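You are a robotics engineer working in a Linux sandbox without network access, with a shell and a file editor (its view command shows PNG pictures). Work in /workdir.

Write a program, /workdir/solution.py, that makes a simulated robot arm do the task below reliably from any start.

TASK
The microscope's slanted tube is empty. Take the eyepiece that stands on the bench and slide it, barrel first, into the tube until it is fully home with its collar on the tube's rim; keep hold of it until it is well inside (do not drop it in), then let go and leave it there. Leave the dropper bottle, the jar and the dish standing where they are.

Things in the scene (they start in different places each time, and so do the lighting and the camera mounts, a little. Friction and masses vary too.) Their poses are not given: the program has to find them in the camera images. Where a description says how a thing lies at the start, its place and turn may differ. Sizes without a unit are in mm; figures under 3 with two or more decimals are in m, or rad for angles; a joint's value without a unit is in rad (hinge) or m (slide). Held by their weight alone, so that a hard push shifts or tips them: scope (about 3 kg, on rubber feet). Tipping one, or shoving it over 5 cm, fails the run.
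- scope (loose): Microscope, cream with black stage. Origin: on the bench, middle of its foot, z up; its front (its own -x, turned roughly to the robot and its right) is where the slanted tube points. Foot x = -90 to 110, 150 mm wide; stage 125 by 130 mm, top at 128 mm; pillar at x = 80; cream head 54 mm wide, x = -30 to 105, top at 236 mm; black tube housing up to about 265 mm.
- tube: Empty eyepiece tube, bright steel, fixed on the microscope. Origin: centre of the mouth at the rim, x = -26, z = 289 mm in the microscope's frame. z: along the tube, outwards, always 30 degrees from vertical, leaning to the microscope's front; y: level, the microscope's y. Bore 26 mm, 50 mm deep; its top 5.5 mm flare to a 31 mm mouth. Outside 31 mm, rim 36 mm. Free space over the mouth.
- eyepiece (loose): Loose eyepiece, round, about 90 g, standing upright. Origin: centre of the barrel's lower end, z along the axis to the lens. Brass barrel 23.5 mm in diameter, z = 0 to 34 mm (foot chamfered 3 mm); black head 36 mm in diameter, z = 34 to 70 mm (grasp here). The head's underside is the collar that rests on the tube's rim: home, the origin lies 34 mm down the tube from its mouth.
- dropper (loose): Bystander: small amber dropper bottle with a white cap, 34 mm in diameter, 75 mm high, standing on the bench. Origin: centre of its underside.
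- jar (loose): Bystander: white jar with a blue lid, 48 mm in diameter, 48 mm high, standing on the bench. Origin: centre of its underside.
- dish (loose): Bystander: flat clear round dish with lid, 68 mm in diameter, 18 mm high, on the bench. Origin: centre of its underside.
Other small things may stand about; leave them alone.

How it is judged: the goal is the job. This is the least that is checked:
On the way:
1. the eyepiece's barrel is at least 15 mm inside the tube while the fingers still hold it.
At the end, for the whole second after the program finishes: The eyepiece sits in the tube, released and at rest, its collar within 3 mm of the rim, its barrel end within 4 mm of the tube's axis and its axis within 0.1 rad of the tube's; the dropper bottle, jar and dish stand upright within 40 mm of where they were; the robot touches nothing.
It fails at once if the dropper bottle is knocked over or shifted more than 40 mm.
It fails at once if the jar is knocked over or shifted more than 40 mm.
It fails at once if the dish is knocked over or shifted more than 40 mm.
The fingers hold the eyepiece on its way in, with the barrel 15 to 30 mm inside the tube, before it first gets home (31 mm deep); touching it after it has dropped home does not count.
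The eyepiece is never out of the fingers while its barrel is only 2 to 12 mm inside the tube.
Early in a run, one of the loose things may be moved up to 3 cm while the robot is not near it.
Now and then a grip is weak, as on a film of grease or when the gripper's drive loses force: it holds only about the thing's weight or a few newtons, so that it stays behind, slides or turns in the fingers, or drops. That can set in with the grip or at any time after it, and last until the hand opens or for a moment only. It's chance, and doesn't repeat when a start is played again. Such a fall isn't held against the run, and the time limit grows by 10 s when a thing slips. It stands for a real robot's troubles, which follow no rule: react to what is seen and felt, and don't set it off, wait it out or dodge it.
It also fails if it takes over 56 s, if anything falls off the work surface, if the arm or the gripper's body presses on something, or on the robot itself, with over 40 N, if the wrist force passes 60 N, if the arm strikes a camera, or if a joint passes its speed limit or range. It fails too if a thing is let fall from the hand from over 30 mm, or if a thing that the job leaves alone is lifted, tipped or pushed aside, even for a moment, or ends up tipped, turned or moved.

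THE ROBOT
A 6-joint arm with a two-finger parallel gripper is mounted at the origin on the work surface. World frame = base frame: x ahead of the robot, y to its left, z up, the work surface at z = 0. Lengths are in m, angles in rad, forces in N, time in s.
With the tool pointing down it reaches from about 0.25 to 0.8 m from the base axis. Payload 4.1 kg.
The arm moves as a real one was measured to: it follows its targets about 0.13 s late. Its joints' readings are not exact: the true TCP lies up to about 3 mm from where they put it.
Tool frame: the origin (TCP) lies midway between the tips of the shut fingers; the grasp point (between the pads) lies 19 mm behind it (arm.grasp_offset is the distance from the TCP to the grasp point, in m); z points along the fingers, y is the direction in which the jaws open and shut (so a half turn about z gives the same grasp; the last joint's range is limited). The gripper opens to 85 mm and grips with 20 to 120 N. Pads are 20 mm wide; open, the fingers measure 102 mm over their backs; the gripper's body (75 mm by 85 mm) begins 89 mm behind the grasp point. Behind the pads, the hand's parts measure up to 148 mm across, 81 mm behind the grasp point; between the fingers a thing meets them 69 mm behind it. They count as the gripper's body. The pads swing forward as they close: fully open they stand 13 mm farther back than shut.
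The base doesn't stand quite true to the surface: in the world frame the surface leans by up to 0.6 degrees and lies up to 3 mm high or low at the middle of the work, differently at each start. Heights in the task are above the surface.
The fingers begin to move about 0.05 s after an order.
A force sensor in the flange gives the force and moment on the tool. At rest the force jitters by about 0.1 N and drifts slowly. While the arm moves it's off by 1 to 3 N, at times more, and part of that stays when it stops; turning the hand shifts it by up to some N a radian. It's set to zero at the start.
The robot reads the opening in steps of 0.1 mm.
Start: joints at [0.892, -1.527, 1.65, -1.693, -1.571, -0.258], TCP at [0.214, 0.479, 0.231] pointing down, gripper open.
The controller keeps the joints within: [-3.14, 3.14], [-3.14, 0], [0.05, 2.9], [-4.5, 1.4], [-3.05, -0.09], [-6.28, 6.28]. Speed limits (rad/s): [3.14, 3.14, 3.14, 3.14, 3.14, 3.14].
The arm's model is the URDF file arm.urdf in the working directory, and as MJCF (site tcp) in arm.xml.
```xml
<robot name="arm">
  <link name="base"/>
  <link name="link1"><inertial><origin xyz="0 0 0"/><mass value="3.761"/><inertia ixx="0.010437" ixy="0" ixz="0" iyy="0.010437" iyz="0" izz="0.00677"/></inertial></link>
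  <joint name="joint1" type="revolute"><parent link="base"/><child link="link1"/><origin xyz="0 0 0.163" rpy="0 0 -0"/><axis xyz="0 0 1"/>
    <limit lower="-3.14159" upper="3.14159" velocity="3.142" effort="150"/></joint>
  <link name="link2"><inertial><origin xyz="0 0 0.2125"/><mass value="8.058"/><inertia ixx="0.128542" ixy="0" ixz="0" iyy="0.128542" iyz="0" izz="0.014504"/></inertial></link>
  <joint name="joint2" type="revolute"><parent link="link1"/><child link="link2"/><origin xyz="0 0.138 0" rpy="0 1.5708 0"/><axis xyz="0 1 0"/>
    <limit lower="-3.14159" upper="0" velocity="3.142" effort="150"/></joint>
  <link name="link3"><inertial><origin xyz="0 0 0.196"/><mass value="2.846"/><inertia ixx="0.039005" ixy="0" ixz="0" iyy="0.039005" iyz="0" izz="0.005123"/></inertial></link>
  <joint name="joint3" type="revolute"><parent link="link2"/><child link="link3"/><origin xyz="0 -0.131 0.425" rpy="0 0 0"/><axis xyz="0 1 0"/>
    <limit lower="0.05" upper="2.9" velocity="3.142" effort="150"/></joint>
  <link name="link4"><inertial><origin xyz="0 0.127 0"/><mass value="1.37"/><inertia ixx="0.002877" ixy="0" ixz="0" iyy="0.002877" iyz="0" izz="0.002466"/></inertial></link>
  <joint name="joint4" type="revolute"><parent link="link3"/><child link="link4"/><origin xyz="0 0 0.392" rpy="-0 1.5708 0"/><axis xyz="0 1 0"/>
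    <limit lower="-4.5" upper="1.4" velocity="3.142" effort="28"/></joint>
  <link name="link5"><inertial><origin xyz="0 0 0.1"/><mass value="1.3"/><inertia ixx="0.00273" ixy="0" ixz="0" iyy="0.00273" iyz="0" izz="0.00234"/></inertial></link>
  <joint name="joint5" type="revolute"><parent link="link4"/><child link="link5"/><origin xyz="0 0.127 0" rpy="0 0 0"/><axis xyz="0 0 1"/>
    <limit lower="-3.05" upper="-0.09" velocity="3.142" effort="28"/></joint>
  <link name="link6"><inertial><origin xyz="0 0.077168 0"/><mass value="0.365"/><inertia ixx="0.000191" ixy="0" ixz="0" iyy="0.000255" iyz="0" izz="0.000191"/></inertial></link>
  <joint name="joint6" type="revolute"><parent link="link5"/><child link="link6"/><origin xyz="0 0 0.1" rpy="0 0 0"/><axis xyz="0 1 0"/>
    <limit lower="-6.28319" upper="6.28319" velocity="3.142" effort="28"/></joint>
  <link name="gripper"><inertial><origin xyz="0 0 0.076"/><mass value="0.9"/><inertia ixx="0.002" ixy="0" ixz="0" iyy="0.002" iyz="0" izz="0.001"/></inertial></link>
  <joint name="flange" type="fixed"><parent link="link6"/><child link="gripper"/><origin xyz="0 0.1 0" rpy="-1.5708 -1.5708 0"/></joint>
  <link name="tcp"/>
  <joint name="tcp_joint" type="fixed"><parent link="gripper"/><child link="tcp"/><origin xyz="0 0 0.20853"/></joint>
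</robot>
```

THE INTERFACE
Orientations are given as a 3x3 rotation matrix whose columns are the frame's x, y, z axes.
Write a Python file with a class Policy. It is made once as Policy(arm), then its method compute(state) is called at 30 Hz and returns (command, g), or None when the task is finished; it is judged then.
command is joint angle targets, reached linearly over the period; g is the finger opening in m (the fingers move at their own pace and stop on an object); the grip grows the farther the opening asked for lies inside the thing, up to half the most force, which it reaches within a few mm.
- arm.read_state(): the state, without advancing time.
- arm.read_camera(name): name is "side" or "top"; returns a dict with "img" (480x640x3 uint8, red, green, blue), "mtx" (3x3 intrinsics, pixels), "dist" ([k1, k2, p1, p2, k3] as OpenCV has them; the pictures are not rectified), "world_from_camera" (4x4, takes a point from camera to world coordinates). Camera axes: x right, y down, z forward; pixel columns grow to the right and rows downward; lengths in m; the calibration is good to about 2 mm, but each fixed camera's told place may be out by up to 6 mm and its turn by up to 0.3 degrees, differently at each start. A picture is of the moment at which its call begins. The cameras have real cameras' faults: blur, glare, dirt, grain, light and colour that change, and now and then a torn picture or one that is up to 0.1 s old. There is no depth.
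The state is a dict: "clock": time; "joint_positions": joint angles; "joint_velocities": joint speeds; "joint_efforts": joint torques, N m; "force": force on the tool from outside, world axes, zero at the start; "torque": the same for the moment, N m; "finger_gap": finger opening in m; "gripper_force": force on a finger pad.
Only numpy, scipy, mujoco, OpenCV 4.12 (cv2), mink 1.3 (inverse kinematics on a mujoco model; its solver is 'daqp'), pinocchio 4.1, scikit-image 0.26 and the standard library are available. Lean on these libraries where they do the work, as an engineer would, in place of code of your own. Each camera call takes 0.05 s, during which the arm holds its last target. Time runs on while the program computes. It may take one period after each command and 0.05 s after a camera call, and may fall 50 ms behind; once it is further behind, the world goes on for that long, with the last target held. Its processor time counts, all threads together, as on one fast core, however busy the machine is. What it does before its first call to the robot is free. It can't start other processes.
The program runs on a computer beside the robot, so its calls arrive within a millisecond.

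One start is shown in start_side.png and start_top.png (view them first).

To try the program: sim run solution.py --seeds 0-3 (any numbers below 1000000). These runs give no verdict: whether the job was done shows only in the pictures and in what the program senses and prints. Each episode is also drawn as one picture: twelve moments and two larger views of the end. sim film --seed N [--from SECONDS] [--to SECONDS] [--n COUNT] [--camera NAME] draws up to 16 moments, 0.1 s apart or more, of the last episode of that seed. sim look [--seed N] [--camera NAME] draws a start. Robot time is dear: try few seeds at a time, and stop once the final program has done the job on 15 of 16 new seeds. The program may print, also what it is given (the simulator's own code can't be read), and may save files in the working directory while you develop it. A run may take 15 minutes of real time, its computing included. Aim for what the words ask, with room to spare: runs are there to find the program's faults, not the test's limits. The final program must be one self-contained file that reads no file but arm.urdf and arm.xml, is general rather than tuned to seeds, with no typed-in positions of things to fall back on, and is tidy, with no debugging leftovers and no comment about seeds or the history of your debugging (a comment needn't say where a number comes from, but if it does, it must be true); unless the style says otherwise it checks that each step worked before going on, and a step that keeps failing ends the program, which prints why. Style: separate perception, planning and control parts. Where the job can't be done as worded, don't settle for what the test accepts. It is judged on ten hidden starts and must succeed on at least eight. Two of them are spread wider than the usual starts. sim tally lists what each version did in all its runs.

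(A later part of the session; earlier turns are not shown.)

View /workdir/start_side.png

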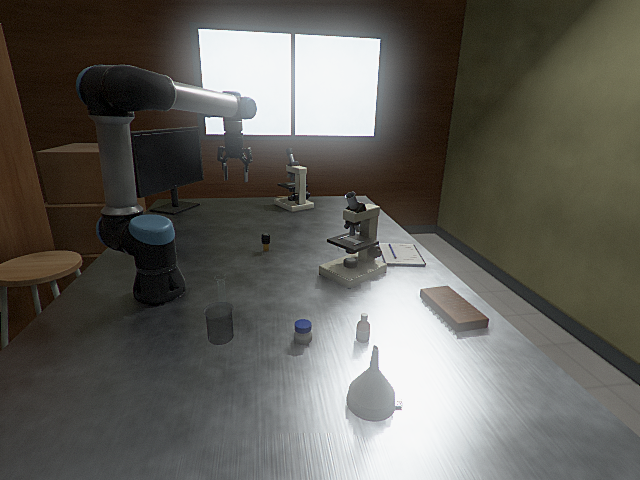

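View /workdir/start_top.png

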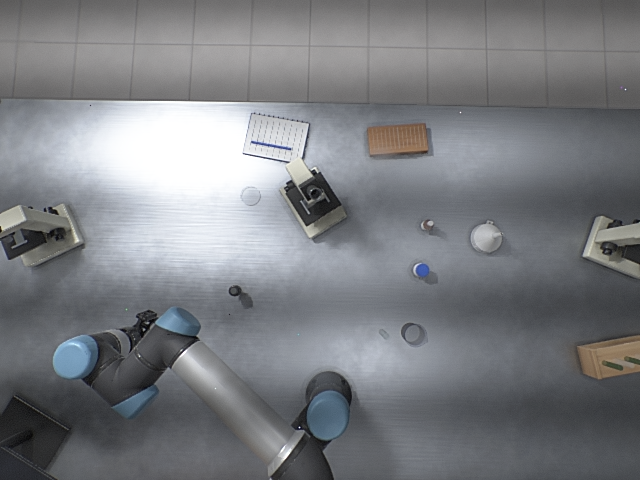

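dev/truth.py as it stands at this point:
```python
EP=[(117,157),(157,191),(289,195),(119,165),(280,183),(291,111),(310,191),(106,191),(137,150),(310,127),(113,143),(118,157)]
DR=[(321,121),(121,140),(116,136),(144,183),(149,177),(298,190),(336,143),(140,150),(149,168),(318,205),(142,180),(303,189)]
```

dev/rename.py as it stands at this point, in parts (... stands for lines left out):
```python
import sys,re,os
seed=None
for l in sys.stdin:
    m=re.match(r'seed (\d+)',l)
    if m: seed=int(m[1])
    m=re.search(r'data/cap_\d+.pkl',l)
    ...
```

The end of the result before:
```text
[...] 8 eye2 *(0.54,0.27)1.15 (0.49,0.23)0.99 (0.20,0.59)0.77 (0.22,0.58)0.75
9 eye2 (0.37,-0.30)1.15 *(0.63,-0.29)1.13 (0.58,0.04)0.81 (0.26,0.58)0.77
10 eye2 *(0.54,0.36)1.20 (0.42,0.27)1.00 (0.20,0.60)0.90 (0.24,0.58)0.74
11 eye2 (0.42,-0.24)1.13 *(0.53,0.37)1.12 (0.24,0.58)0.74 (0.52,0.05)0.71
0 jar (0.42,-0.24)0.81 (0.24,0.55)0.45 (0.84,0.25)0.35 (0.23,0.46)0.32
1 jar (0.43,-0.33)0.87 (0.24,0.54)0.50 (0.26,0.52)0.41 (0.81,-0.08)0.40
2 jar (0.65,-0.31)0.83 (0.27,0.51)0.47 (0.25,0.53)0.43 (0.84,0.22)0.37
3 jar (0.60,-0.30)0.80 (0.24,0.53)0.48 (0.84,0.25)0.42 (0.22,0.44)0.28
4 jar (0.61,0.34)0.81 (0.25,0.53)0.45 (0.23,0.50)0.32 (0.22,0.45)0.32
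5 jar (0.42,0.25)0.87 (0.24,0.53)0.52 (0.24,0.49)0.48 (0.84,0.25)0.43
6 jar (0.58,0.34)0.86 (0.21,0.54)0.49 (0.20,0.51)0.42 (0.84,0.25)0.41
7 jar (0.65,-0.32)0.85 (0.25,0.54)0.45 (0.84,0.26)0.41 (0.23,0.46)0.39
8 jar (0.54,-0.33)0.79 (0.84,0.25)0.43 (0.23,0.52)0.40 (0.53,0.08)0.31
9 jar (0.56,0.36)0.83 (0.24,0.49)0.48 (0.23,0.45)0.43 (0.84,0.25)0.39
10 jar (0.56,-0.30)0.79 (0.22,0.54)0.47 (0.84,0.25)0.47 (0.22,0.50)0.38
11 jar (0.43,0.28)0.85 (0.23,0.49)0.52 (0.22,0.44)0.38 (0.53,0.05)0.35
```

```bash
cd /workdir/dev; cat > p1_perc.py <<'E'


# --------------------------------------------------------------------------------------
# Perception
# --------------------------------------------------------------------------------------

class View:
    """What one camera sees of a still scene: the median of a few pictures."""

    def __init__(self, name, shots, arm_capsules):
        self.name = name
        self.mtx, self.dist = shots[0]["mtx"], shots[0]["dist"]
        self.told_pose = shots[0]["world_from_camera"]
        self.arm_capsules = arm_capsules
        a, b, c = (shot["img"] for shot in shots)
        median = np.maximum(np.minimum(a, b), np.minimum(np.maximum(a, b), c))
        self.image = cv2.GaussianBlur(median.astype(np.float32), (0, 0), 0.6)
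        self.gradient = [cv2.Sobel(self.image, -1, *d, scale=1 / 8) for d in ((1, 0), (0, 1))]

    def project(self, camera, points):
        p = (points - camera[:3, 3]) @ camera[:3, :3]
        x, y = p[..., 0] / p[..., 2], p[..., 1] / p[..., 2]
        k1, k2, p1, p2, k3 = self.dist
        r2 = np.minimum(x * x + y * y, 1.5)
        radial = 1 + r2 * (k1 + r2 * (k2 + r2 * k3))
        u = x * radial + 2 * p1 * x * y + p2 * (r2 + 2 * x * x)
        v = y * radial + 2 * p2 * x * y + p1 * (r2 + 2 * y * y)
        return np.stack([u, v], -1) * np.diag(self.mtx)[:2] + self.mtx[:2, 2]

    def on_arm(self, camera, pixels, capsules=None):
        """For each pixel, whether the arm covers it."""
        ends, radii = capsules or self.arm_capsules
        a, b = self.project(camera, ends).transpose(1, 0, 2)
        depth = ((ends - camera[:3, 3]) @ camera[:3, 2]).min(1)
        offset, along = pixels[:, None] - a, b - a
        share = np.clip((offset * along).sum(2) / ((along ** 2).sum(1) + 1e-9), 0, 1)
        distance = np.linalg.norm(offset - share[..., None] * along, axis=2)
        return (distance < self.mtx[0, 0] * radii / depth + 1).any(1)

    def evidence(self, pixels, normals):
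        """How much each pixel looks like an edge with the given normal, from 0 to 1."""
        gx, gy = (sample(g, pixels) for g in self.gradient)
        nx, ny = normals[:, :1], normals[:, 1:]
        across = np.sqrt(((gx * nx + gy * ny) ** 2).mean(-1))
        along = np.sqrt(((gy * nx - gx * ny) ** 2).mean(-1))
        strength = np.maximum(across - along, 0)
        return strength / (strength + 5)

    def nearest_edges(self, pixels, normals, reach):
        """The edge found along each normal, to a fraction of a pixel, and its weight."""
        steps = np.arange(-reach - 0.5, reach + 0.51, 0.25)
        lines = pixels[:, None] + steps[:, None] * normals[:, None]
        tangents = (normals[:, ::-1] * (-1, 1))[:, None]
        profile = sum(sample(self.image, lines + k * tangents, cv2.INTER_CUBIC)
                      for k in (-1, 0, 1)) / 3
        slope = np.sqrt(((profile[:, 4:] - profile[:, :-4]) ** 2).mean(2))
        before, middle, after = slope[:, :-2], slope[:, 1:-1], slope[:, 2:]
        steps = steps[3:-3]
        merit = ((middle >= before) & (middle > after)) * middle
        best = np.arange(len(pixels)), (merit * np.exp(-1.4 * (steps / reach) ** 2)).argmax(1)
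        a, b, c = before[best], merit[best], after[best]
        offset = steps[best[1]] + np.clip((a - c) / np.minimum(a - 2 * b + c, -1e-6), -1, 1) / 8
        weight = b ** 2 / (b ** 2 + 64) / (1 + (offset / (0.4 * reach)) ** 2)
        return pixels + offset[:, None] * normals, weight


def sample(image, pixels, interpolation=cv2.INTER_LINEAR):
    return cv2.remap(image, pixels.astype(np.float32), None, interpolation,
                     borderMode=cv2.BORDER_REPLICATE)


class PlanView:
    """The top picture redrawn on a level plane, as a map with square cells."""

    def __init__(self, view, camera, height, low, high, cell):
        self.cell = cell
        axes = [np.arange(low[k], high[k], cell) for k in (0, 1)]
        self.points = np.stack(np.meshgrid(*axes, [height], indexing="ij"), -1)[:, :, 0]
        self.pixels = view.project(camera, self.points)
        self.colour = sample(view.image, self.pixels)
        self.grey = self.colour.mean(2)
        self.red = self.colour[..., 0] - self.colour[..., 1:].mean(2)
        self.blue = self.colour[..., 2] - self.colour[..., :2].mean(2)

    @staticmethod
    def edge_directions(layer, floor):
        """Gradients shortened to about unit length, so that glare and shade matter little."""
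        layer = cv2.GaussianBlur(layer, (0, 0), 0.8)
        gx, gy = (cv2.Sobel(layer, -1, *d, scale=1 / 8) for d in ((0, 1), (1, 0)))
        length = np.hypot(gx, gy) + floor
        return gx / length, gy / length

    def _ring(self, radius):
        n = int(radius / self.cell) + 3
        x, y = np.mgrid[-n:n + 1, -n:n + 1] * self.cell
        r = np.hypot(x, y) + 1e-9
        weight = np.exp(-0.5 * ((r - radius) / 0.0015) ** 2)
        return weight / weight.sum(), x / r, y / r

    def ring_rise(self, layer, radius, floor=1.5):
        """How clearly the layer rises outwards across a circle about each cell, -1 to 1."""
        weight, x, y = self._ring(radius)
        gx, gy = self.edge_directions(layer, floor)
        return cv2.filter2D(gx, -1, weight * x) + cv2.filter2D(gy, -1, weight * y)

    def ring_mean(self, layer, radius):
        return cv2.filter2D(layer, -1, self._ring(radius)[0])

    def peaks(self, score, count):
        """The cells of the highest local maxima, best first."""
        cells = np.argwhere(score == ndimage.maximum_filter(score, 13))
        return [tuple(c) for c in cells[np.argsort(-score[tuple(cells.T)])[:count]]]


@dataclass
class Outline:
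    """The visible part of a model's silhouette."""
    points: np.ndarray      # in the thing's frame
    pixels: np.ndarray
    normals: np.ndarray     # in the picture, outwards
    share: float            # of the whole silhouette


def trace(model, thing, view, camera, blockers=(), spacing=1.5):
    """Outline of a model at pose `thing`; blockers are (model, pose) pairs that may hide it."""
    eye = transform(np.linalg.inv(thing), camera[:3, 3])
    points, normals = [], []
    for solid in model:
        if not solid.traced:
            continue
        corners = view.project(camera, transform(thing, solid.corners))
        hull = cv2.convexHull(corners.astype(np.float32), returnPoints=False).ravel()
        hull = np.r_[hull, hull[0]]
        sides = np.diff(corners[hull], axis=0)
        lengths = np.linalg.norm(sides, axis=1) + 1e-9
        run = np.r_[0, np.cumsum(lengths)]
        stations = np.arange(spacing / 2, run[-1], spacing)
        side = np.searchsorted(run, stations) - 1
        p = np.column_stack([np.interp(stations, run, solid.corners[hull, k]) for k in range(3)])
        seen = ~np.any([other.hides(p, eye) for other in model if other is not solid], axis=0)
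        points.append(p[seen])
        normals.append((sides[side, ::-1] * (1, -1) / lengths[side, None])[seen])
    points, normals = np.vstack(points), np.vstack(normals)
    world = transform(thing, points)
    pixels = view.project(camera, world)
    seen = ~view.on_arm(camera, pixels) & ~hidden(world, camera, blockers)
    return Outline(points[seen], pixels[seen], normals[seen], seen.mean())


def hidden(points, camera, blockers):
    result = np.zeros(len(points), bool)
    for model, T in blockers:
        local = transform(np.linalg.inv(T), np.vstack([camera[:3, 3], points]))
        for solid in model:
            result |= solid.hides(local[1:], local[0])
    return result


class Estimate:
    """Mean and covariance of everything that is uncertain, and the poses that follow."""

    TOP, SIDE = slice(0, 6), slice(6, 12)   # error of a camera's told place and turn
    BENCH = slice(12, 15)                   # height and lean
    SCOPE = slice(15, 18)                   # x, y and heading on the bench
    LOOSE = slice(18, 21)                   # the same for the eyepiece
    GRIP = slice(21, 25)                    # the eyepiece's shift and pitch in the fingers
    WORK_MIDDLE = np.array([0.5, 0.0, 0.0])

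    def __init__(self, grasp_offset):
        self.grasp_offset = grasp_offset
        self.rest = np.eye(4)               # how the loose eyepiece rests on the bench
        self.x = np.zeros(25)
        spread = ([0.004] * 3 + [0.003] * 3) * 2 + [0.003, 0.005, 0.005] + [1.0] * 10
        self.P = np.diag(np.square(spread))

    def reset(self, part, value, spread):
        self.x[part] = value
        self.P[part, :] = self.P[:, part] = 0
        self.loosen(part, spread)

    def loosen(self, part, spread):
        self.P[part, part] += np.diag(np.square(spread))

    def _values(self, part, x):
        return (self.x if x is None else x)[part]

    def camera(self, view, x=None):
        error = self._values(self.TOP if view.name == "top" else self.SIDE, x)
        return view.told_pose @ pose(error[:3], error[3:])

    def bench(self, x=None):
        height, *lean = self._values(self.BENCH, x)
        return pose(self.WORK_MIDDLE + height * UP, (*lean, 0)) @ pose(-self.WORK_MIDDLE)

    def _on_bench(self, part, x):
        px, py, turn = self._values(part, x)
        return self.bench(x) @ pose((px, py, 0), turn * UP)

    def scope(self, x=None):
        return self._on_bench(self.SCOPE, x)

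    def tube(self):
        return self.scope() @ SCOPE_FROM_TUBE

    def loose(self, x=None):
        return self._on_bench(self.LOOSE, x) @ self.rest

    def in_hand(self, x=None):
        """The eyepiece's pose in the tool frame."""
        *shift, pitch = self._values(self.GRIP, x)
        return (pose(shift - self.grasp_offset * UP, (0, pitch, 0))
                @ pose(GRIP_HEIGHT * UP, (np.pi, 0, 0)))

    def jacobian(self, function, x):
        value = function(x)
        return value, np.stack([function(x + d) - value for d in np.eye(x.size) * 1e-6], -1) / 1e-6


class Perception:
    """Finds the things in the pictures and keeps the estimate up to date."""

    REGION = (0.15, -0.64), (0.86, 0.64)    # the part of the bench that the arm reaches
    MIN_POINTS = 8

    def __init__(self, grasp_offset):
        self.estimate = Estimate(grasp_offset)
        self.scope_known = False
        self.bystanders = {}
        self.clutter = np.zeros((0, 2))

    # Fitting outlines

    def _pixel_covariance(self, view, place, point):
        est = self.estimate
        _, J = est.jacobian(
            lambda x: view.project(est.camera(view, x), transform(place(x), point)), est.x)
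        return J @ est.P @ J.T + 0.5 * np.eye(2)

    def _align(self, view, outline, covariance):
        """The likely shift in the picture that best puts an outline on edges, and its merit."""
        if len(outline.points) < self.MIN_POINTS:
            return np.zeros(2), 0.0
        reach = np.minimum(np.ceil(3.5 * np.sqrt(np.diag(covariance))), 10)
        shifts = np.stack(np.meshgrid(*(np.arange(-r, r + 0.1, 0.67) for r in reach)), -1)
        shifts = shifts.reshape(-1, 2)
        some = slice(None, None, len(outline.points) // 100 + 1)
        merit = view.evidence(outline.pixels[some] + shifts[:, None], outline.normals[some]).mean(1)
        merit -= 0.008 * ((shifts @ np.linalg.inv(covariance)) * shifts).sum(1)
        return shifts[merit.argmax()], merit.max()

    def _fit(self, model, place, views, blockers=()):
        """Iterated Kalman update from a model's edges; place(x) is the model's pose.

        Returns for each camera the mean edge evidence along the fitted outline.
        """
        est = self.estimate
        x, prior = est.x.copy(), np.linalg.inv(est.P)
        information = prior
        for iteration, reach in enumerate((2.0, 2.0, 1.5, 1.5)):
            information, pull = prior.copy(), prior @ (est.x - x)
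            for view in views:
                outline = trace(model, place(x), view, est.camera(view, x), blockers)
                if len(outline.points) < self.MIN_POINTS:
                    continue
                pixels = outline.pixels
                if iteration == 0:
                    covariance = self._pixel_covariance(view, place, outline.points.mean(0))
                    pixels = pixels + self._align(view, outline, covariance)[0]
                edges, weight = view.nearest_edges(pixels, outline.normals, reach)

                def misfit(x):
                    seen = view.project(est.camera(view, x), transform(place(x), outline.points))
                    return ((seen - edges) * outline.normals).sum(1)

                residual, J = est.jacobian(misfit, x)
                # Neighbouring points err together, so a long outline counts less per point.
                weight = weight * 2 / (1 + len(weight) / 150)
                information += (J.T * weight) @ J
                pull -= (J.T * weight) @ residual
            x += np.linalg.solve(information, pull)
        est.x, est.P = x, np.linalg.inv(information)
        return {view.name: self.support(model, place(x), view, blockers) for view in views}

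    def support(self, model, thing, view, blockers=()):
        outline = trace(model, thing, view, self.estimate.camera(view), blockers)
        if len(outline.points) < self.MIN_POINTS:
            return 0.0
        return float(view.evidence(outline.pixels[None], outline.normals).mean())

    # The microscope

    @staticmethod
    def _scope_template():
        """Edge points seen from above: (height, x y, direction of rising brightness, signed)."""
        lines = [(128, (-62, -58), (-62, 58), (-1, 0), True),
                 (236, (105, -20), (105, 20), (-1, 0), True),
                 (236, (36, -18), (36, 18), (1, 0), True),
                 (30, (-90, -65), (-90, 65), (1, 0), False)]
        for s in (-1, 1):
            lines += [(128, (-56, 65 * s), (40, 65 * s), (0, s), True),
                      (236, (40, 27 * s), (100, 27 * s), (0, -s), True),
                      (30, (-80, 75 * s), (80, 75 * s), (0, s), False)]
        return [(z / 1000, p / 1000, np.array(normal), signed)
                for z, a, b, normal, signed in lines
                for p in np.linspace(a, b, int(np.linalg.norm(np.subtract(a, b)) / 12) + 1)]

    def _search_scope(self, view, low, high, headings, count):
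        """The best few (x, y, heading) for the microscope in the top picture."""
        cell, border = 0.004, 32
        template, camera = self._scope_template(), self.estimate.camera(view)
        fields = {}
        for height in {entry[0] for entry in template}:
            plan = PlanView(view, camera, height, np.subtract(low, border * cell),
                            np.add(high, border * cell), cell)
            fields[height] = plan.edge_directions(plan.grey, 3.0)
        rows, columns = np.subtract(plan.grey.shape, 2 * border)
        scores = np.zeros((len(headings), rows, columns), np.float32)
        for score, angle in zip(scores, headings):
            turn = pose(rotvec=angle * UP)[:2, :2]
            for height, point, normal, signed in template:
                i, j = np.rint(turn @ point / cell).astype(int) + border
                rise = sum(g[i:i + rows, j:j + columns] * float(n)
                           for g, n in zip(fields[height], turn @ normal))
                score += rise if signed else np.abs(rise)
        best = scores.max(0)
        return [(*plan.points[i + border, j + border, :2], headings[scores[:, i, j].argmax()])
                for i, j in plan.peaks(best, count)]

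    def find_scope(self, views):
        """Search the bench for the microscope, or near where it stood if that is known."""
        est, top = self.estimate, views[0]
        spread = (0.004, 0.004, 0.04)
        if self.scope_known:
            *place, angle = last = tuple(est.x[est.SCOPE])
            guesses = [last] + self._search_scope(top, np.subtract(place, 0.048), np.add(place, 0.05),
                                                  angle + np.radians(np.arange(-21, 22, 3)), 1)
        else:
            guesses = self._search_scope(top, (0.3, -0.45), (0.86, 0.45),
                                         np.radians(np.arange(-60, 130, 3.5)), 3)

        def merit(guess):
            est.reset(est.SCOPE, guess, spread)
            total = 0
            for view in views:
                outline = trace(SCOPE, est.scope(), view, est.camera(view), spacing=4)
                covariance = self._pixel_covariance(view, est.scope, 0.15 * UP)
                total += outline.share * self._align(view, outline, covariance)[1]
            return total

        est.reset(est.SCOPE, max(guesses, key=merit), spread)
        support = self._fit(SCOPE, est.scope, views)
        if max(support.values()) < 0.4:
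            raise StepFailed("the microscope cannot be made out in the pictures")
        self.scope_known = True
        return support

    # The small things on the bench

    def _in_the_open(self, view, points):
        camera = self.estimate.camera(view)
        return ~(view.on_arm(camera, view.project(camera, points))
                 | hidden(points, camera, [(SCOPE, self.estimate.scope())]))

    def _spots(self, view, plan, score, count):
        """Peaks of a score map that lie on neither the arm nor the microscope."""
        cells = plan.peaks(score, 60)
        clear = self._in_the_open(view, np.array([plan.points[c] for c in cells]))
        return [c for c, is_clear in zip(cells, clear) if is_clear][:count]

    def find_bystanders(self, views):
        """Place the dropper bottle, the jar and the dish, and map whatever else shows."""
        top = views[0]
        camera = self.estimate.camera(top)
        tall, flat = (PlanView(top, camera, height, *self.REGION, 0.002) for height in (0.055, 0.015))
        redness = tall.ring_mean(tall.red, 0.012) - tall.ring_mean(tall.red, 0.030)
        maps = {
            "dropper": (tall, 0.75, np.clip(redness / 20, -0.5, 0.5)
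                        - 0.5 * tall.ring_rise(tall.grey, 0.009)
                        - 0.5 * tall.ring_rise(tall.red, 0.017, 0.5)),
            "jar": (tall, 0.6, -tall.ring_rise(tall.blue, 0.024)),
            "dish": (flat, 0.3, np.abs(flat.ring_rise(flat.grey, 0.034, 0.7))),
        }
        for name, (plan, least, score) in maps.items():
            for cell in self._spots(top, plan, score, 1):
                place = plan.points[cell][:2]
                last = self.bystanders.get(name, place)
                if score[cell] > least and np.linalg.norm(place - last) < 0.05:
                    self.bystanders[name] = place
        coarse = tall.colour[::3, ::3]
        bench = cv2.medianBlur(coarse.astype(np.uint8), 21)
        odd = tall.points[::3, ::3][np.abs(coarse - bench).max(2) > 15]
        self.clutter = odd[self._in_the_open(top, odd), :2]

    def _try_loose(self, views, guess, rest, spread):
        """Put the loose eyepiece at a guess and tell how well that suits the pictures."""
        est = self.estimate
        est.rest = rest
        est.reset(est.LOOSE, guess, spread)
        total = 0
        for view in views:
            outline = trace(EYEPIECE, est.loose(), view, est.camera(view), [(SCOPE, est.scope())])
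            covariance = self._pixel_covariance(view, est.loose, BARREL_LENGTH * UP)
            total += outline.share * (self._align(view, outline, covariance)[1] - 0.3)
        return total

    def find_standing_eyepiece(self, views, near=None):
        """Look for the upright eyepiece, from above a dark ring round a paler lens."""
        est, top = self.estimate, views[0]
        region = self.REGION if near is None else (near - 0.08, near + 0.08)
        plan = PlanView(top, est.camera(top), 0.06, *region, 0.002)
        tint = sum(np.maximum(plan.ring_mean(layer, 0.012) - plan.ring_mean(layer, 0.030), 0)
                   for layer in (plan.red, plan.blue))
        score = (plan.ring_rise(plan.grey, 0.0185) - 0.5 * plan.ring_rise(plan.grey, 0.010)
                 - np.minimum(tint / 30, 0.6))
        spread = (0.003, 0.003, 0.01)
        guesses = {(*plan.points[cell][:2], 0.0): score[cell]
                   for cell in self._spots(top, plan, score, 5)}
        merits = {guess: value + self._try_loose(views, guess, np.eye(4), spread)
                  for guess, value in guesses.items()}
        self.merits = merits
        if max(merits.values(), default=0) < 0.85:
            return False
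        self._try_loose(views, max(merits, key=merits.get), np.eye(4), spread)
        self._fit(EYEPIECE, est.loose, views, [(SCOPE, est.scope())])
        return True

    # The eyepiece in the hand

    def note_grasp(self, tool):
        """Start the estimate of the grip from how the loose eyepiece stood to the tool."""
        est = self.estimate
        held = np.linalg.inv(tool) @ est.loose()
        x, _, z = transform(held, GRIP_HEIGHT * UP) + est.grasp_offset * UP
        pitch = np.arctan2(-held[0, 2], -held[2, 2])
        est.reset(est.GRIP, (x, 0, z, pitch), (0.004, 0.0005, 0.003, 0.03))

    def measure_grip(self, views, tool):
        """Fit the held eyepiece, allowing that it may have slid or turned in the fingers."""
        est = self.estimate
        blockers = [(SCOPE, est.scope())]
        # The arm's own error changes from pose to pose; it shows as a shift of the grip.
        est.loosen(est.GRIP, (0.001, 0.0007, 0.001, 0.01))

        def place(x):
            return tool @ est.in_hand(x)

        covariances = [self._pixel_covariance(view, place, 0.015 * UP) for view in views]

        def merit(change):
            x = est.x.copy()
            x[est.GRIP] += change
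            return np.mean([self._align(view, trace(EYEPIECE, place(x), view, est.camera(view), blockers),
                                        covariance)[1] for view, covariance in zip(views, covariances)])

        expected = merit(np.zeros(4))
        self.merits = [expected]
        return self._fit(EYEPIECE, place, views, blockers)

    def busyness(self, view, point):
        """How much detail lies around a point in a picture, from 0 to 1."""
        pixel = view.project(self.estimate.camera(view), point)
        around = pixel + np.mgrid[-14:15, -14:15].transpose(1, 2, 0)
        strength = np.sqrt(sum((sample(g, around) ** 2).mean(2) for g in view.gradient))
        brightness = sample(view.image, around).mean()
        return float((strength / (strength + 10)).mean() + np.clip(1 - brightness / 70, 0, 1))

    def share_in_sight(self, view, points, capsules):
        """The share of the points that an arm with these capsules would leave in sight."""
        camera = self.estimate.camera(view)
        return 1 - view.on_arm(camera, view.project(camera, points), capsules).mean()
E
cat > p2_plan.py <<'E'


# --------------------------------------------------------------------------------------
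# Planning
# --------------------------------------------------------------------------------------

class Kinematics:
    """The arm's kinematics, and a collision model of the arm and what stands around it."""

    ARM, HAND, OBSTACLE = 1, 2, 4           # collision classes
    SIGHT = 0.05                            # clearances are measured up to this
    LINKS = [("link1", (0, 0, -0.12), (0, 0, 0.02), 0.065),
             ("link2", (0, -0.1, 0), (0, 0.02, 0), 0.062),
             ("link2", (0, 0, 0), (0, 0, 0.425), 0.055),
             ("link3", (0, 0.01, 0), (0, 0.14, 0), 0.06),
             ("link3", (0, 0, 0), (0, 0, 0.392), 0.042),
             ("link4", (0, -0.025, 0), (0, 0.127, 0), 0.043),
             ("link5", (0, 0, -0.025), (0, 0, 0.1), 0.043),
             ("link6", (0, -0.025, 0), (0, 0.1, 0), 0.043),
             ("gripper", (0, 0, 0), (0, 0, 0.066), 0.046)]
    BYSTANDERS = {"dropper": (0.017, 0.075), "jar": (0.024, 0.048), "dish": (0.034, 0.018)}
    ELBOW_UP = np.array([0.0, -1.5, 1.7, -1.8, -np.pi / 2, 0.0])

    def __init__(self):
        spec = mujoco.MjSpec.from_file("arm.xml")
        capsule = mujoco.mjtGeom.mjGEOM_CAPSULE
        for body, a, b, radius in self.LINKS:
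            inner = body in ("link1", "link2", "link3")
            spec.body(body).add_geom(type=capsule, fromto=a + b, size=(radius, 0, 0), conaffinity=0
                                     if not inner else self.HAND,
                                     contype=self.HAND if body == "gripper" else self.ARM)
        for side in (-1, 1):
            spec.body("gripper").add_geom(type=capsule, size=(0.02, 0, 0), contype=self.HAND, conaffinity=0,
                                          fromto=(0, side * 0.02, 0.08, 0, side * 0.054, 0.11))
            finger = spec.body("gripper").add_body(name=f"finger{side}")
            finger.add_geom(type=capsule, size=(0.015, 0, 0), contype=self.HAND, conaffinity=0,
                            fromto=(0, side * 0.016, -0.085, 0, side * 0.012, -0.052))
            for x in (-0.005, 0.005):
                finger.add_geom(type=capsule, size=(0.0055, 0, 0), contype=self.HAND, conaffinity=0,
                                fromto=(x, side * 0.0045, -0.045, x, side * 0.0045, -0.005))
        spec.body("gripper").add_body(name="load").add_geom(
            name="load", type=capsule, size=(0.018, 0, 0), fromto=(0, 0, 0.014, 0, 0, 0.056),
            contype=self.HAND, conaffinity=0)
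        obstacle = dict(contype=0, conaffinity=self.ARM | self.HAND)
        scope = spec.worldbody.add_body(name="scope", mocap=True, pos=(0, 0, -2))
        for k, solid in enumerate(SCOPE):
            spec.add_mesh(name=f"scope{k}", uservert=solid.corners.ravel())
            scope.add_geom(type=mujoco.mjtGeom.mjGEOM_MESH, meshname=f"scope{k}", **obstacle)
        for name, (radius, height) in self.BYSTANDERS.items():
            spec.worldbody.add_body(name=name, mocap=True, pos=(0, 0, -2)).add_geom(
                type=mujoco.mjtGeom.mjGEOM_CYLINDER, size=(radius, height / 2, 0),
                pos=(0, 0, height / 2), **obstacle)
        for geom in spec.geoms:
            geom.margin = self.SIGHT if geom.contype else 0
        spec.option.disableflags |= mujoco.mjtDisableBit.mjDSBL_MIDPHASE
        self.model = spec.compile()
        self.model.body_sameframe[:] = 0
        self.data = mujoco.MjData(self.model)
        self.tcp_height = self.model.site("tcp").pos[2]
        self.arm_geoms = np.array([g for g in np.flatnonzero(self.model.geom_contype)
                                   if g != self.model.geom("load").id])
        self.configuration = mink.Configuration(mujoco.MjModel.from_xml_path("arm.xml"))
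        self.task = mink.FrameTask("tcp", "site", position_cost=1.0, orientation_cost=0.3,
                                   lm_damping=0.05)
        self.limits = [mink.ConfigurationLimit(self.configuration.model)]
        self.set_load(None)

    def tool(self, q):
        self.configuration.update(q)
        return self.configuration.get_transform_frame_to_world("tcp", "site").as_matrix()

    def solve(self, tool, q):
        """Joint angles near q that put the tool at a pose, or None."""
        self.configuration.update(q)
        self.task.set_target(mink.SE3.from_matrix(tool))
        for _ in range(40):
            if np.linalg.norm(self.task.compute_error(self.configuration)) < 2e-5:
                return self.configuration.q
            step = mink.solve_ik(self.configuration, [self.task], 1.0, "daqp", 1e-8,
                                 limits=self.limits)
            self.configuration.integrate_inplace(step / max(1, np.abs(step).max() / 0.6), 1.0)
        return None

    def solve_afar(self, tool, roll):
        """Elbow-up joint angles for a pose, with the last joint within half a turn of roll."""
        q = self.ELBOW_UP.copy()
        q[0] = np.arctan2(tool[1, 3], tool[0, 3]) - 0.3
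        x_axis = self.tool(q)[:3, :3].T @ tool[:3, 0]
        q[5] = np.arctan2(x_axis[1], x_axis[0])
        q = self.solve(tool, q)
        if q is not None:
            q[5] -= 2 * np.pi * np.rint((q[5] - roll) / (2 * np.pi))
            q[5] -= 2 * np.pi * np.trunc(q[5] / 6.0)
        return q

    def set_obstacles(self, scope, bystanders):
        places = {"scope": scope, **{name: pose((*xy, 0)) for name, xy in bystanders.items()}}
        for name, T in places.items():
            index = self.model.body(name).mocapid[0]
            self.data.mocap_pos[index] = T[:3, 3]
            self.data.mocap_quat[index] = Rotation.from_matrix(T[:3, :3]).as_quat(scalar_first=True)

    def set_load(self, in_hand):
        """Put the eyepiece in the model's hand, or with None take it out."""
        self.model.geom("load").contype = 0 if in_hand is None else self.HAND
        if in_hand is not None:
            body = self.model.body("load")
            body.pos = in_hand[:3, 3] + self.tcp_height * UP
            body.quat = Rotation.from_matrix(in_hand[:3, :3]).as_quat(scalar_first=True)

    @staticmethod
    def pad_setback(gap):
        return 0.013 * (gap / 0.085) ** 2

    def _place(self, q, gap):
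        for side in (-1, 1):
            self.model.body(f"finger{side}").pos = (0, side * gap / 2,
                                                    self.tcp_height - self.pad_setback(gap))
        self.data.qpos[:] = q
        mujoco.mj_kinematics(self.model, self.data)

    def clearance(self, q, gap):
        self._place(q, gap)
        mujoco.mj_collision(self.model, self.data)
        return self.data.contact.dist.min(initial=self.SIGHT)

    def capsules(self, q, gap):
        """The arm's shape as capsules: their ends and their radii."""
        self._place(q, gap)
        g = self.arm_geoms
        half = self.data.geom_xmat[g][:, 2::3] * self.model.geom_size[g, 1:2]
        centre = self.data.geom_xpos[g]
        return np.stack([centre - half, centre + half], 1), self.model.geom_size[g, 0]


def ease(count):
    """Minimum-jerk progress from 0 (left out) to 1."""
    t = np.arange(1, count + 1) / count
    return t ** 3 * (10 - 15 * t + 6 * t * t)


def blend(a, b, share):
    """The pose part of the way from a to b."""
    turn = Rotation.from_matrix(b[:3, :3] @ a[:3, :3].T).as_rotvec()
    T = pose(rotvec=share * turn) @ a
    T[:3, 3] = a[:3, 3] + share * (b[:3, 3] - a[:3, 3])
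    return T


class Planner:
    """Chooses where the hand goes and how it gets there."""

    JOINT_SPEED = np.array([1.4, 1.4, 1.4, 1.8, 1.8, 2.2])
    JOINT_ACCELERATION = np.array([3.5, 3.5, 3.5, 5.0, 5.0, 7.0])
    TRAVEL_HEIGHT = 0.24    # of the fingertips, to pass over things that are not modelled
    OPENING = 0.078
    STANDOFF = 0.030        # of the barrel's end from the tube's mouth, for the last look

    def __init__(self, kinematics, perception):
        self.kin = kinematics
        self.perception = perception
        self.estimate = perception.estimate

    def update_obstacles(self):
        self.kin.set_obstacles(self.estimate.scope(), self.perception.bystanders)

    def route(self, start, goal, gap):
        """Joint targets, one per period, along the lowest arch that clears the obstacles."""
        kin = self.kin
        needed = min(0.035, 0.8 * kin.clearance(start, gap), 0.8 * kin.clearance(goal, gap))
        ends = [(q, kin.tool(q)) for q in (start, goal)]
        lowest = min(self.TRAVEL_HEIGHT, *(T[2, 3] for _, T in ends)) - 0.02
        for height in (0, *np.arange(0.3, 0.66, 0.05)):
            raised = [kin.solve(pose(max(height - T[2, 3], 0) * UP) @ T, q) for q, T in ends]
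            if any(q is None for q in raised):
                break
            if height == 0:
                raised = [(2 * start + goal) / 3, (start + 2 * goal) / 3]
            knots = np.array([start, *raised, goal])
            if all(kin.clearance(q, gap) >= needed and kin.tool(q)[2, 3] >= lowest
                   for q in self._bezier(knots, np.linspace(0, 1, 30))):
                return self._timed(knots)
        raise StepFailed("there is no clear route for the arm")

    @staticmethod
    def _bezier(knots, s):
        s = s[:, None]
        return np.hstack([(1 - s) ** 3, 3 * s * (1 - s) ** 2, 3 * s * s * (1 - s), s ** 3]) @ knots

    def _timed(self, knots):
        trial = self._bezier(knots, ease(100))
        seconds = max((np.abs(np.diff(trial, axis=0)) * 100 / self.JOINT_SPEED).max(),
                      np.sqrt((np.abs(np.diff(trial, 2, axis=0)) * 1e4 / self.JOINT_ACCELERATION).max()),
                      0.3)
        return self._bezier(knots, ease(int(seconds / PERIOD) + 1))

    def line(self, start, tool, speed):
        """Joint targets that move the tool straight to a pose at about a mean speed."""
        first = self.kin.tool(start)
        distance = np.linalg.norm(tool[:3, 3] - first[:3, 3])
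        angle = Rotation.from_matrix(first[:3, :3].T @ tool[:3, :3]).magnitude()
        seconds = max(distance / speed, 1.9 * np.sqrt(distance), 1.2 * angle, np.sqrt(angle), 0.25)
        path = [start]
        for share in ease(int(seconds / PERIOD) + 1):
            path.append(self.kin.solve(blend(first, tool, share), path[-1]))
            if path[-1] is None:
                raise StepFailed("a straight move leaves the arm's reach")
        if np.abs(np.diff(path, axis=0)).max() > 2.6 * PERIOD:
            raise StepFailed("a straight move would turn a joint too fast")
        return path[1:]

    def raised(self, tool, height=TRAVEL_HEIGHT):
        return pose(max(height - tool[2, 3], 0) * UP) @ tool

    def _least_roll(self, tool, q):
        """Of the two equal grasps, half a turn apart, the one nearer to q: (pose, joints)."""
        goal = self.kin.solve_afar(tool, q[5])
        if goal is not None and abs(goal[5] - q[5]) > np.pi / 2:
            goal[5] -= np.pi * np.sign(goal[5] - q[5])
            tool = tool @ pose(rotvec=np.pi * UP)
        return tool, goal

    def grasp(self, q):
        """The tool pose for taking the standing eyepiece by its head, with most room."""
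        kin, eyepiece = self.kin, self.estimate.loose()
        tip = transform(eyepiece, (GRIP_HEIGHT - self.estimate.grasp_offset) * UP)
        options = []
        for angle in np.radians(np.arange(0, 180, 15)):
            jaws = heading(angle)
            tool, goal = self._least_roll(frame(tip, -eyepiece[:3, 2], jaws), q)
            if goal is None:
                continue
            descent = [goal] + [kin.solve(pose(h * UP) @ tool, goal) for h in (0.06, 0.12, 0.2)]
            if any(step is None for step in descent):
                continue
            room = min(kin.clearance(step, self.OPENING) for step in descent)
            along, across = np.abs(transform(np.linalg.inv(frame(tip, UP, jaws)),
                                             np.insert(self.perception.clutter, 2, 0, axis=1)).T[1::-1])
            crowding = np.count_nonzero((along > 0.03) & (along < 0.075) & (across < 0.022))
            # The jaws centre the eyepiece along y, where the cameras place it worst.
            merit = min(room, 0.03) - 0.00008 * crowding + 0.004 * abs(jaws[1])
            options.append((merit, room, tool))
        _, room, tool = max(options, key=lambda option: option[0], default=(0, 0, None))
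        if room < 0.004:
            raise StepFailed("the hand has no room to reach the eyepiece")
        return tool

    def lookout(self, views, grasp, q):
        """Joint angles close to the grasp from which the arm hides least of the scene."""
        est, top = self.estimate, views[0]
        ring = np.array([heading(a) for a in np.linspace(0, 2 * np.pi, 8, endpoint=False)])
        eyepiece = transform(est.loose(), BARREL_LENGTH * UP) + 0.05 * np.vstack([ring, 0 * UP])
        scope = transform(est.scope(), np.vstack([0.1 * ring + 0.128 * UP, 0.236 * UP]))
        above = self.raised(grasp)
        options = []
        for offset in np.vstack([0 * UP, 0.07 * ring, 0.14 * ring, 0.21 * ring]):
            goal = self.kin.solve_afar(pose(offset) @ above, q[5])
            if goal is None or self.kin.clearance(goal, self.OPENING) < 0.045:
                continue
            capsules = self.kin.capsules(goal, self.OPENING)
            merit = (3 * self.perception.share_in_sight(top, eyepiece, capsules)
                     + 0.7 * self.perception.share_in_sight(top, scope, capsules)
                     - 2 * np.linalg.norm(offset))
            options.append((merit, goal))
        if not options:
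            raise StepFailed("there is no place from which to look at the eyepiece")
        return max(options, key=lambda option: option[0])[1]

    def _hold_at(self, eyepiece, q):
        """Joint angles that hold the eyepiece at a pose, or at that pose turned half round."""
        options = []
        for spin in (0, np.pi):
            T = eyepiece @ pose(rotvec=spin * UP)
            goal = self.kin.solve_afar(T @ np.linalg.inv(self.estimate.in_hand()), q[5])
            if goal is not None:
                options.append((np.abs(goal - q).sum(), T, goal))
        return [option[1:] for option in sorted(options, key=lambda option: option[0])]

    def showing(self, views, q):
        """Joint angles that show the held barrel to both cameras, beside the tube."""
        est, perception = self.estimate, self.perception
        mouth = est.tube()[:3, 3]
        scope = transform(est.scope(), np.vstack([s.corners.mean(0) for s in SCOPE]))
        here = self.kin.tool(q)[:3, 3]
        side = np.sign(here[1] - mouth[1])
        axis = (-np.sin(1.1), 0, np.cos(1.1))
        options = []
        for x, y, z in itertools.product((0.52, 0.6), (0.14, 0.2, 0.26), (0.22, 0.27)):
            tip = np.array([x, mouth[1] + side * y, z])
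            for T, goal in self._hold_at(frame(tip, axis, (0, 1, 0)), q)[:1]:
                if self.kin.clearance(goal, HEAD_DIAMETER) < 0.04:
                    continue
                barrel = transform(T, np.outer((0, 0.015, 0.03), UP))
                capsules = self.kin.capsules(goal, HEAD_DIAMETER)
                merit = perception.share_in_sight(views[0], scope, capsules)
                merit -= 1.5 * np.linalg.norm(tip - mouth)
                for view in views:
                    merit += 2 * perception.share_in_sight(view, barrel, capsules)
                    merit -= 2 * hidden(barrel, est.camera(view), [(SCOPE, est.scope())]).mean()
                    merit -= perception.busyness(view, barrel[1])
                options.append((merit, goal))
        if not options:
            raise StepFailed("there is no place to show the eyepiece to the cameras")
        return max(options, key=lambda option: option[0])[1]

    def entry(self, q):
        """The eyepiece's spin about the tube's axis, and joint angles outside the mouth."""
        tube = self.estimate.tube()
        outside = frame(transform(tube, self.STANDOFF * UP), tube[:3, 2], (0, 1, 0))
        for T, goal in self._hold_at(outside, q):
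            if self.kin.clearance(goal, HEAD_DIAMETER) > 0.015:
                return Rotation.from_matrix(tube[:3, :3].T @ T[:3, :3]).as_rotvec()[2], goal
        raise StepFailed("the arm cannot line the eyepiece up with the tube")

    def in_tube(self, spin, depth, offset=(0, 0)):
        """The tool pose that has the barrel's end `depth` down the tube."""
        est = self.estimate
        return est.tube() @ pose((*offset, -depth), spin * UP) @ np.linalg.inv(est.in_hand())
E
cat > p3_ctrl.py <<'E'


# --------------------------------------------------------------------------------------
# Control
# --------------------------------------------------------------------------------------

class Controller:
    """Motions, written as generators that yield one command per period."""

    SQUEEZE = 0.026         # opening asked for while holding the head

    def __init__(self, arm, kinematics):
        self.arm = arm
        self.kin = kinematics
        self.state = None
        self.target = None
        self.velocity = np.zeros(6)
        self.opening = 0.085
        self.holding = False

    def observe(self, state):
        self.state = state
        if self.target is None:
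            self.target = np.array(state["joint_positions"])

    @property
    def force(self):
        return np.array(self.state["force"])

    def tool(self):
        return self.kin.tool(self.state["joint_positions"])

    def step(self, q):
        self.velocity, self.target = q - self.target, q
        yield q, self.opening
        if self.holding and self.state["finger_gap"] < HEAD_DIAMETER - 0.005:
            self.holding = False
            raise GripLost("the eyepiece slipped out of the fingers")

    def wait(self, seconds):
        for _ in range(round(seconds / PERIOD)):
            yield from self.step(self.target)

    def brake(self):
        velocity = self.velocity
        for share in (0.8, 0.6, 0.4, 0.2, 0):
            yield from self.step(self.target + share * velocity)

    def settle(self):
        """Wait until the arm has stood still for longer than a picture can be old."""
        for _ in range(20):
            yield from self.step(self.target)
            if np.abs(self.state["joint_velocities"]).max() < 0.01:
                break
        yield from self.wait(0.1)

    def follow(self, path, force_limit=25.0):
        start = self.force
        for q in path:
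            yield from self.step(q)
            if np.linalg.norm(self.force - start) > force_limit:
                raise StepFailed("the hand ran into something")

    def look(self, names=CAMERAS):
        yield from self.settle()
        capsules = self.kin.capsules(self.state["joint_positions"], self.state["finger_gap"])
        shots = [[self.arm.read_camera(name) for name in names] for _ in range(3)]
        return [View(name, series, capsules) for name, series in zip(names, zip(*shots))]

    def move_fingers(self, opening, speed):
        while self.opening != opening:
            change = opening - self.opening
            self.opening = (opening if abs(change) <= speed * PERIOD
                            else self.opening + np.sign(change) * speed * PERIOD)
            yield from self.step(self.target)

    def grip(self):
        yield from self.move_fingers(self.SQUEEZE, 0.055)
        yield from self.wait(0.3)
        if abs(self.state["finger_gap"] - HEAD_DIAMETER) > 0.004:
            raise StepFailed("the fingers did not close on the eyepiece's head")
        self.holding = True

    def release(self, opening):
        self.holding = False
        yield from self.move_fingers(0.042, 0.04)
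        yield from self.move_fingers(opening, 0.12)
        yield from self.wait(0.2)

    def insert(self, tool_at, tube, start):
        """Slide in from depth `start`, giving way sideways, until something stops the barrel.

        tool_at(depth, offset) is the tool pose for a depth and a sideways offset in the tube.
        Returns the depth reached and the offset.
        """
        yield from self.settle()
        zero = np.zeros(3)
        for _ in range(4):
            yield from self.step(self.target)
            zero += self.force / 4
        depth, offset = start, np.zeros(2)
        for _ in range(round(8 / PERIOD)):
            force = tube[:3, :3].T @ (self.force - zero)
            sideways = np.linalg.norm(force[:2])
            if force[2] > 5 or depth > BARREL_LENGTH + 0.012:
                break
            if sideways > 1.0:
                offset += force[:2] / sideways * min(0.0015 * (sideways - 1.0), 0.005) * PERIOD
            depth += 0.012 * np.clip(1.3 - np.linalg.norm(force) / 4, 0.1, 1) * PERIOD
            yield from self.step(self.kin.solve(tool_at(depth, offset), self.target))
        return depth, offset
E
cat > p4_task.py <<'E'


# --------------------------------------------------------------------------------------
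# Task
# --------------------------------------------------------------------------------------

class Policy:
    def __init__(self, arm):
        self.kin = Kinematics()
        self.perception = Perception(arm.grasp_offset)
        self.estimate = self.perception.estimate
        self.planner = Planner(self.kin, self.perception)
        self.control = Controller(arm, self.kin)
        self.script = self.run()

    def compute(self, state):
        self.control.observe(state)
        return next(self.script, None)

    def report(self, message):
        print(f"{self.control.state['clock']:5.1f} s: {message}")

    def travel(self, goal):
        control = self.control
        yield from control.follow(self.planner.route(control.target, goal, control.state["finger_gap"]))

    def straight(self, tool, speed, force_limit=25.0):
        yield from self.control.follow(self.planner.line(self.control.target, tool, speed), force_limit)

    def survey(self, near=None):
        views = yield from self.control.look()
        s = self.perception.find_scope(views)
        self.perception.find_bystanders(views)
        self.planner.update_obstacles()
        if not self.perception.find_standing_eyepiece(views, near):
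            raise StepFailed("the eyepiece cannot be found")
        self.report(f"{s} scope {self.estimate.x[15:18].round(4)} eye {self.estimate.x[18:20].round(4)} {np.round(list(self.perception.merits.values()),2)} { {k:v.round(3).tolist() for k,v in self.perception.bystanders.items()} }")
        return views

    def run(self):
        control, planner, est = self.control, self.planner, self.estimate
        self.background = views = yield from self.survey()
        grasp = planner.grasp(control.target)
        control.opening = planner.OPENING
        goal = planner.lookout(views, grasp, control.target)
        yield from self.travel(goal)
        yield from self.survey(est.x[est.LOOSE][:2].copy())
        grasp = planner.grasp(control.target)
        yield from self.travel(self.kin.solve_afar(planner.raised(grasp), control.target[5]))
        yield from self.straight(pose(0.05 * UP) @ grasp, 0.2)
        yield from self.straight(grasp, 0.06, 10)
        yield from control.settle()
        yield from control.grip()
        self.perception.note_grasp(control.tool())
        self.report(f"gripped {control.state['finger_gap']} {control.state['gripper_force']}")
        yield from self.straight(planner.raised(grasp, 0.28), 0.18)
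        self.kin.set_load(est.in_hand())
        yield from self.travel(planner.showing(self.background, control.target))
        views = yield from control.look()
        s = self.perception.measure_grip(views, control.tool())
        self.report(f"grip {s} {self.perception.merits} {(est.x[21:]*1000).round(1)}")
        s = self.perception.find_scope(views)
        planner.update_obstacles()
        self.report(f"{s} scope {est.x[15:18].round(4)} {(est.x[:15]*1000).round(1)}")
        spin, goal = planner.entry(control.target)
        yield from self.travel(goal)
        views = yield from control.look()
        s = self.perception.measure_grip(views[1:], control.tool())
        self.report(f"grip {s} {self.perception.merits} {(est.x[21:]*1000).round(1)}")
        self.report(f"rel {transform(np.linalg.inv(est.tube()) @ control.tool() @ est.in_hand(), 0*UP).round(4)}")
        yield from self.straight(planner.in_tube(spin, -0.008), 0.04)
        depth, offset = yield from control.insert(lambda d, o: planner.in_tube(spin, d, o), est.tube(), -0.008)
        self.report(f"depth {depth} offset {offset}")
        yield from control.wait(0.3)
        if depth < 0.028:
            return
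        yield from control.release(0.06)
        yield from self.straight(planner.in_tube(spin, depth - 0.08, offset), 0.1)
        yield from control.look()
E
cat > rec.py <<'E'

# ---- development recorder
import pickle as _pk, time as _tm, traceback as _tb, copy as _cp
_Base=Policy
class Policy(_Base):
    def __init__(s,arm):
        s.log=[]; s.looks=[]; s.shots=[]
        class A:
            grasp_offset=arm.grasp_offset
            def read_state(_): return arm.read_state()
            def read_camera(_,n):
                f=arm.read_camera(n)
                if not s.looks or s.looks[-1]['state'] is not s.control.state:
                    s.looks.append(dict(state=s.control.state,top=[],side=[],x=s.estimate.x.copy(),P=s.estimate.P.copy(),rest=s.estimate.rest.copy(),holding=s.control.holding))
                s.looks[-1][n].append(f); return f
        super().__init__(A())
    def compute(s,st):
        t=_tm.process_time()
        try: r=super().compute(st)
        except Exception: _tb.print_exc(file=__import__('sys').stdout); r=None
        s.log.append((st,r,_tm.process_time()-t))
        if r is None or st['clock']>TMAX:
            f=f'data/run_{_tm.time_ns()}.pkl'
            _pk.dump(dict(log=s.log,looks=s.looks,x=s.estimate.x,P=s.estimate.P),open(f,'wb')); print(f); return None
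        return r
TMAX=64
E
cat > build.sh <<'E'
cd /workdir/dev; cat p0_head.py p1_perc.py p2_plan.py p3_ctrl.py p4_task.py > ../solution.py; cat ../solution.py rec.py > ../devsol.py
E
cat > go.sh <<'E'
cd /workdir; sh dev/build.sh; sim run ${2:-devsol.py} --seeds $1 > dev/last.txt; cat dev/last.txt; python - <<'X'
import re,os
for l in open('dev/last.txt'):
    m=re.match(r'seed (\d+)',l)
    if m: seed=int(m[1])
    m=re.search(r'data/run_\d+.pkl',l)
    if m: os.rename(m[0],f'data/r{seed}.pkl')
X
E
sh build.sh; cd ..; cat > dev/t1.py <<'E'
import sys,time; sys.path[:0]=['/workdir','/workdir/dev']
from solution import *
from common import *
from truth import *
ims=[]
for s in range(12):
    d=load(s); kin=Kinematics(); P=Perception(.0188); pl=Planner(kin,P); q=d['state']['joint_positions']
    t=[time.time()]
    V=[View(n,d[n][:3],kin.capsules(q,.085)) for n in CAMERAS]; t.append(time.time())
    sup=P.find_scope(V); t.append(time.time()); P.find_bystanders(V); t.append(time.time()); ok=P.find_standing_eyepiece(V); t.append(time.time())
    pl.update_obstacles(); g=pl.grasp(q); t.append(time.time()); lo=pl.lookout(V,g,q); t.append(time.time()); r=pl.route(q,lo,.078); t.append(time.time())
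    qg=kin.solve_afar(g,lo[5]); cl=kin.clearance(qg,.078); P.note_grasp(g); kin.set_load(P.estimate.in_hand()); qu=kin.solve(pl.raised(g,.28),qg); sh=pl.showing(V,qu);t.append(time.time()); r2=pl.route(qu,sh,.036); sp,en=pl.entry(sh); r3=pl.route(sh,en,.036)
    print(s,{k:round(v,2) for k,v in sup.items()},P.estimate.x[15:20].round(3),np.round(list(P.merits.values()),2),{k:v.round(2).tolist() for k,v in P.bystanders.items()})
    print('    ',np.diff(t).round(2),'jaws',g[:2,1].round(2),round(cl,3),(kin.tool(lo)-g)[:3,3].round(2),len(r),len(r2),len(r3),kin.tool(sh)[:3,3].round(2),sh.round(1),en.round(1))
    if s==1:
        for v in V:
            px=np.mgrid[:640,:480].transpose(2,1,0).reshape(-1,2); m=v.on_arm(v.told_pose,px).reshape(480,640); im=v.image.copy(); im[m&~ndimage.binary_erosion(m)]=(255,0,0); ims.append(cv2.resize(im,None,fx=1.5,fy=1.5))
save('a',grid(ims,2))
E
export OMP_NUM_THREADS=1 OPENBLAS_NUM_THREADS=1; python dev/t1.py
```

```text
0 {'top': 0.7, 'side': 0.63} [ 0.583 -0.031  0.314  0.532  0.342] [1.6  0.67 0.26 0.78 0.58] {'dropper': [0.65, -0.33], 'jar': [0.42, -0.24], 'dish': [0.53, -0.5]}
     [0.01 0.32 0.16 0.14 0.01 0.02 0.   0.03] jaws [ 0.71 -0.71] 0.05 [-0.    0.14  0.2 ] 31 55 59 [0.49 0.1  0.29] [-0.2 -2.   2.6 -3.2 -1.4 -0.1] [-0.6 -1.9  1.8 -1.9 -1.2 -0.6]
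1 {'top': 0.62, 'side': 0.67} [ 0.711 -0.048  1.059  0.424  0.229] [1.78 0.95 0.56 0.6  0.63] {'dropper': [0.61, 0.36], 'jar': [0.43, -0.34], 'dish': [0.59, -0.32]}
     [0.01 0.29 0.16 0.14 0.02 0.01 0.   0.03] jaws [-0. -1.] 0.05 [-0.1  0.1  0.2] 25 56 89 [0.57 0.13 0.29] [-0.  -1.7  2.4 -3.3 -1.6 -0. ] [-0.6 -1.2  1.1 -1.4 -1.  -0.7]
2 {'top': 0.69, 'side': 0.7} [ 0.635  0.061  0.375  0.413 -0.221] [2.12 1.11 0.99 0.99 0.23] {'dropper': [0.6, 0.36], 'jar': [0.65, -0.31], 'dish': [0.54, -0.5]}
     [0.01 0.29 0.14 0.15 0.02 0.01 0.   0.03] jaws [ 0.5  -0.87] 0.05 [-0.05 -0.05  0.2 ] 74 38 36 [ 0.49 -0.09  0.29] [-1.  -2.2  2.6 -2.8 -0.7 -0.6] [-0.4 -1.7  1.8 -2.  -1.2 -0.3]
3 {'top': 0.71, 'side': 0.69} [0.469 0.002 0.77  0.471 0.371] [1.8  0.92 0.74 0.93 0.86] {'dropper': [0.82, -0.31], 'jar': [0.6, -0.3], 'dish': [0.42, -0.3]}
     [0.01 0.28 0.14 0.14 0.01 0.01 0.   0.03] jaws [ 0.71 -0.71] 0.05 [-0.    0.14  0.2 ] 29 54 84 [0.49 0.12 0.29] [-0.  -2.   2.6 -3.2 -1.5 -0. ] [-0.8 -2.   1.8 -1.4 -1.  -0.9]
4 {'top': 0.71, 'side': 0.62} [ 0.585  0.005  0.363  0.452 -0.168] [1.95 1.19 0.93 0.58 0.8 ] {'dropper': [0.47, 0.27], 'jar': [0.62, 0.34], 'dish': [0.61, -0.31]}
     [0.   0.29 0.14 0.14 0.02 0.01 0.   0.03] jaws [ 0.5  -0.87] 0.05 [-0.05 -0.05  0.2 ] 102 37 47 [ 0.49 -0.14  0.29] [-1.2 -2.1  2.5 -2.7 -0.6 -0.8] [-0.5 -1.9  1.8 -1.9 -1.2 -0.5]
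5 {'top': 0.75, 'side': 0.67} [ 0.623 -0.037  0.526  0.675 -0.234] [1.97 0.87 0.78 0.83 0.44] {'dropper': [0.41, -0.25], 'jar': [0.42, 0.25], 'dish': [0.53, -0.51]}
     [0.   0.28 0.14 0.15 0.02 0.02 0.   0.03] jaws [ 0. -1.] 0.05 [0.07 0.   0.2 ] 83 64 35 [ 0.49 -0.19  0.29] [-1.2 -2.   2.5 -2.6 -0.6 -0.9] [-0.6 -1.7  1.7 -1.8 -1.1 -0.6]
6 {'top': 0.72, 'side': 0.54} [ 0.594  0.074  0.601  0.428 -0.288] [2.08 0.79 0.65 0.64 0.66] {'dropper': [0.59, -0.38], 'jar': [0.58, 0.34], 'dish': [0.21, 0.19]}
     [0.01 0.3  0.14 0.14 0.01 0.01 0.   0.02] jaws [-0.26 -0.97] 0.05 [-0.05 -0.05  0.2 ] 114 42 36 [ 0.49 -0.08  0.29] [-1.  -2.2  2.6 -2.8 -0.7 -0.6] [-0.4 -1.8  1.8 -1.8 -1.1 -0.4]
7 {'top': 0.68, 'side': 0.64} [0.621 0.044 0.487 0.402 0.403] [2.08 0.98 0.88 0.76 0.31] {'dropper': [0.54, 0.3], 'jar': [0.64, -0.33], 'dish': [0.41, -0.31]}
     [0.01 0.27 0.15 0.15 0.02 0.01 0.   0.03] jaws [0.71 0.71] 0.05 [-0.    0.14  0.2 ] 35 56 65 [0.57 0.17 0.29] [ 0.1 -1.7  2.4 -3.4 -1.7 -3.1] [-0.5 -1.7  1.7 -1.9 -1.2 -3.6]
8 {'top': 0.73, 'side': 0.59} [0.583 0.08  0.932 0.544 0.269] [1.89 1.09 0.61 0.3  0.24] {'dropper': [0.49, 0.23], 'jar': [0.54, -0.33], 'dish': [0.22, 0.19]}
     [0.01 0.29 0.15 0.15 0.02 0.02 0.   0.03] jaws [ 0.71 -0.71] 0.034 [-0.14 -0.    0.2 ] 30 56 79 [0.57 0.26 0.29] [ 0.4 -1.5  2.2 -3.3 -1.9  0.2] [-0.5 -1.7  1.6 -1.6 -1.1 -0.5]
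9 {'top': 0.75, 'side': 0.72} [ 0.553 -0.053  0.924  0.631 -0.29 ] [2.06 1.27 1.09 0.35 0.47] {'dropper': [0.37, -0.3], 'jar': [0.56, 0.36], 'dish': [0.54, -0.5]}
     [0.01 0.29 0.15 0.16 0.01 0.02 0.   0.03] jaws [ 0.26 -0.97] 0.05 [0.07 0.   0.2 ] 59 59 37 [ 0.49 -0.21  0.29] [-1.3 -2.   2.4 -2.6 -0.6 -1. ] [-0.8 -1.6  1.5 -1.4 -1.1 -0.9]
10 {'top': 0.73, 'side': 0.64} [ 0.572 -0.123  0.419  0.544  0.364] [1.94 1.2  1.1  0.57 0.67] {'dropper': [0.42, 0.27], 'jar': [0.56, -0.31], 'dish': [0.52, -0.51]}
     [0.01 0.31 0.13 0.14 0.01 0.02 0.   0.03] jaws [ 0.71 -0.71] 0.05 [-0.    0.14  0.2 ] 34 65 65 [0.49 0.01 0.24] [-0.7 -2.1  2.7 -3.2 -1.  -0.3] [-0.8 -1.8  1.7 -1.7 -1.1 -0.8]
11 {'top': 0.73, 'side': 0.66} [ 0.478 -0.009  0.329  0.531  0.376] [1.4  1.06 0.99 0.81 0.54] {'dropper': [0.42, -0.24], 'jar': [0.43, 0.28], 'dish': [0.53, -0.5]}
     [0.01 0.26 0.13 0.13 0.01 0.02 0.   0.03] jaws [ 0.5  -0.87] 0.05 [-0.14 -0.    0.2 ] 24 58 75 [0.57 0.12 0.29] [-0.  -1.7  2.4 -3.3 -1.5 -0. ] [-0.8 -2.1  2.  -1.7 -1.1 -0.7]
```

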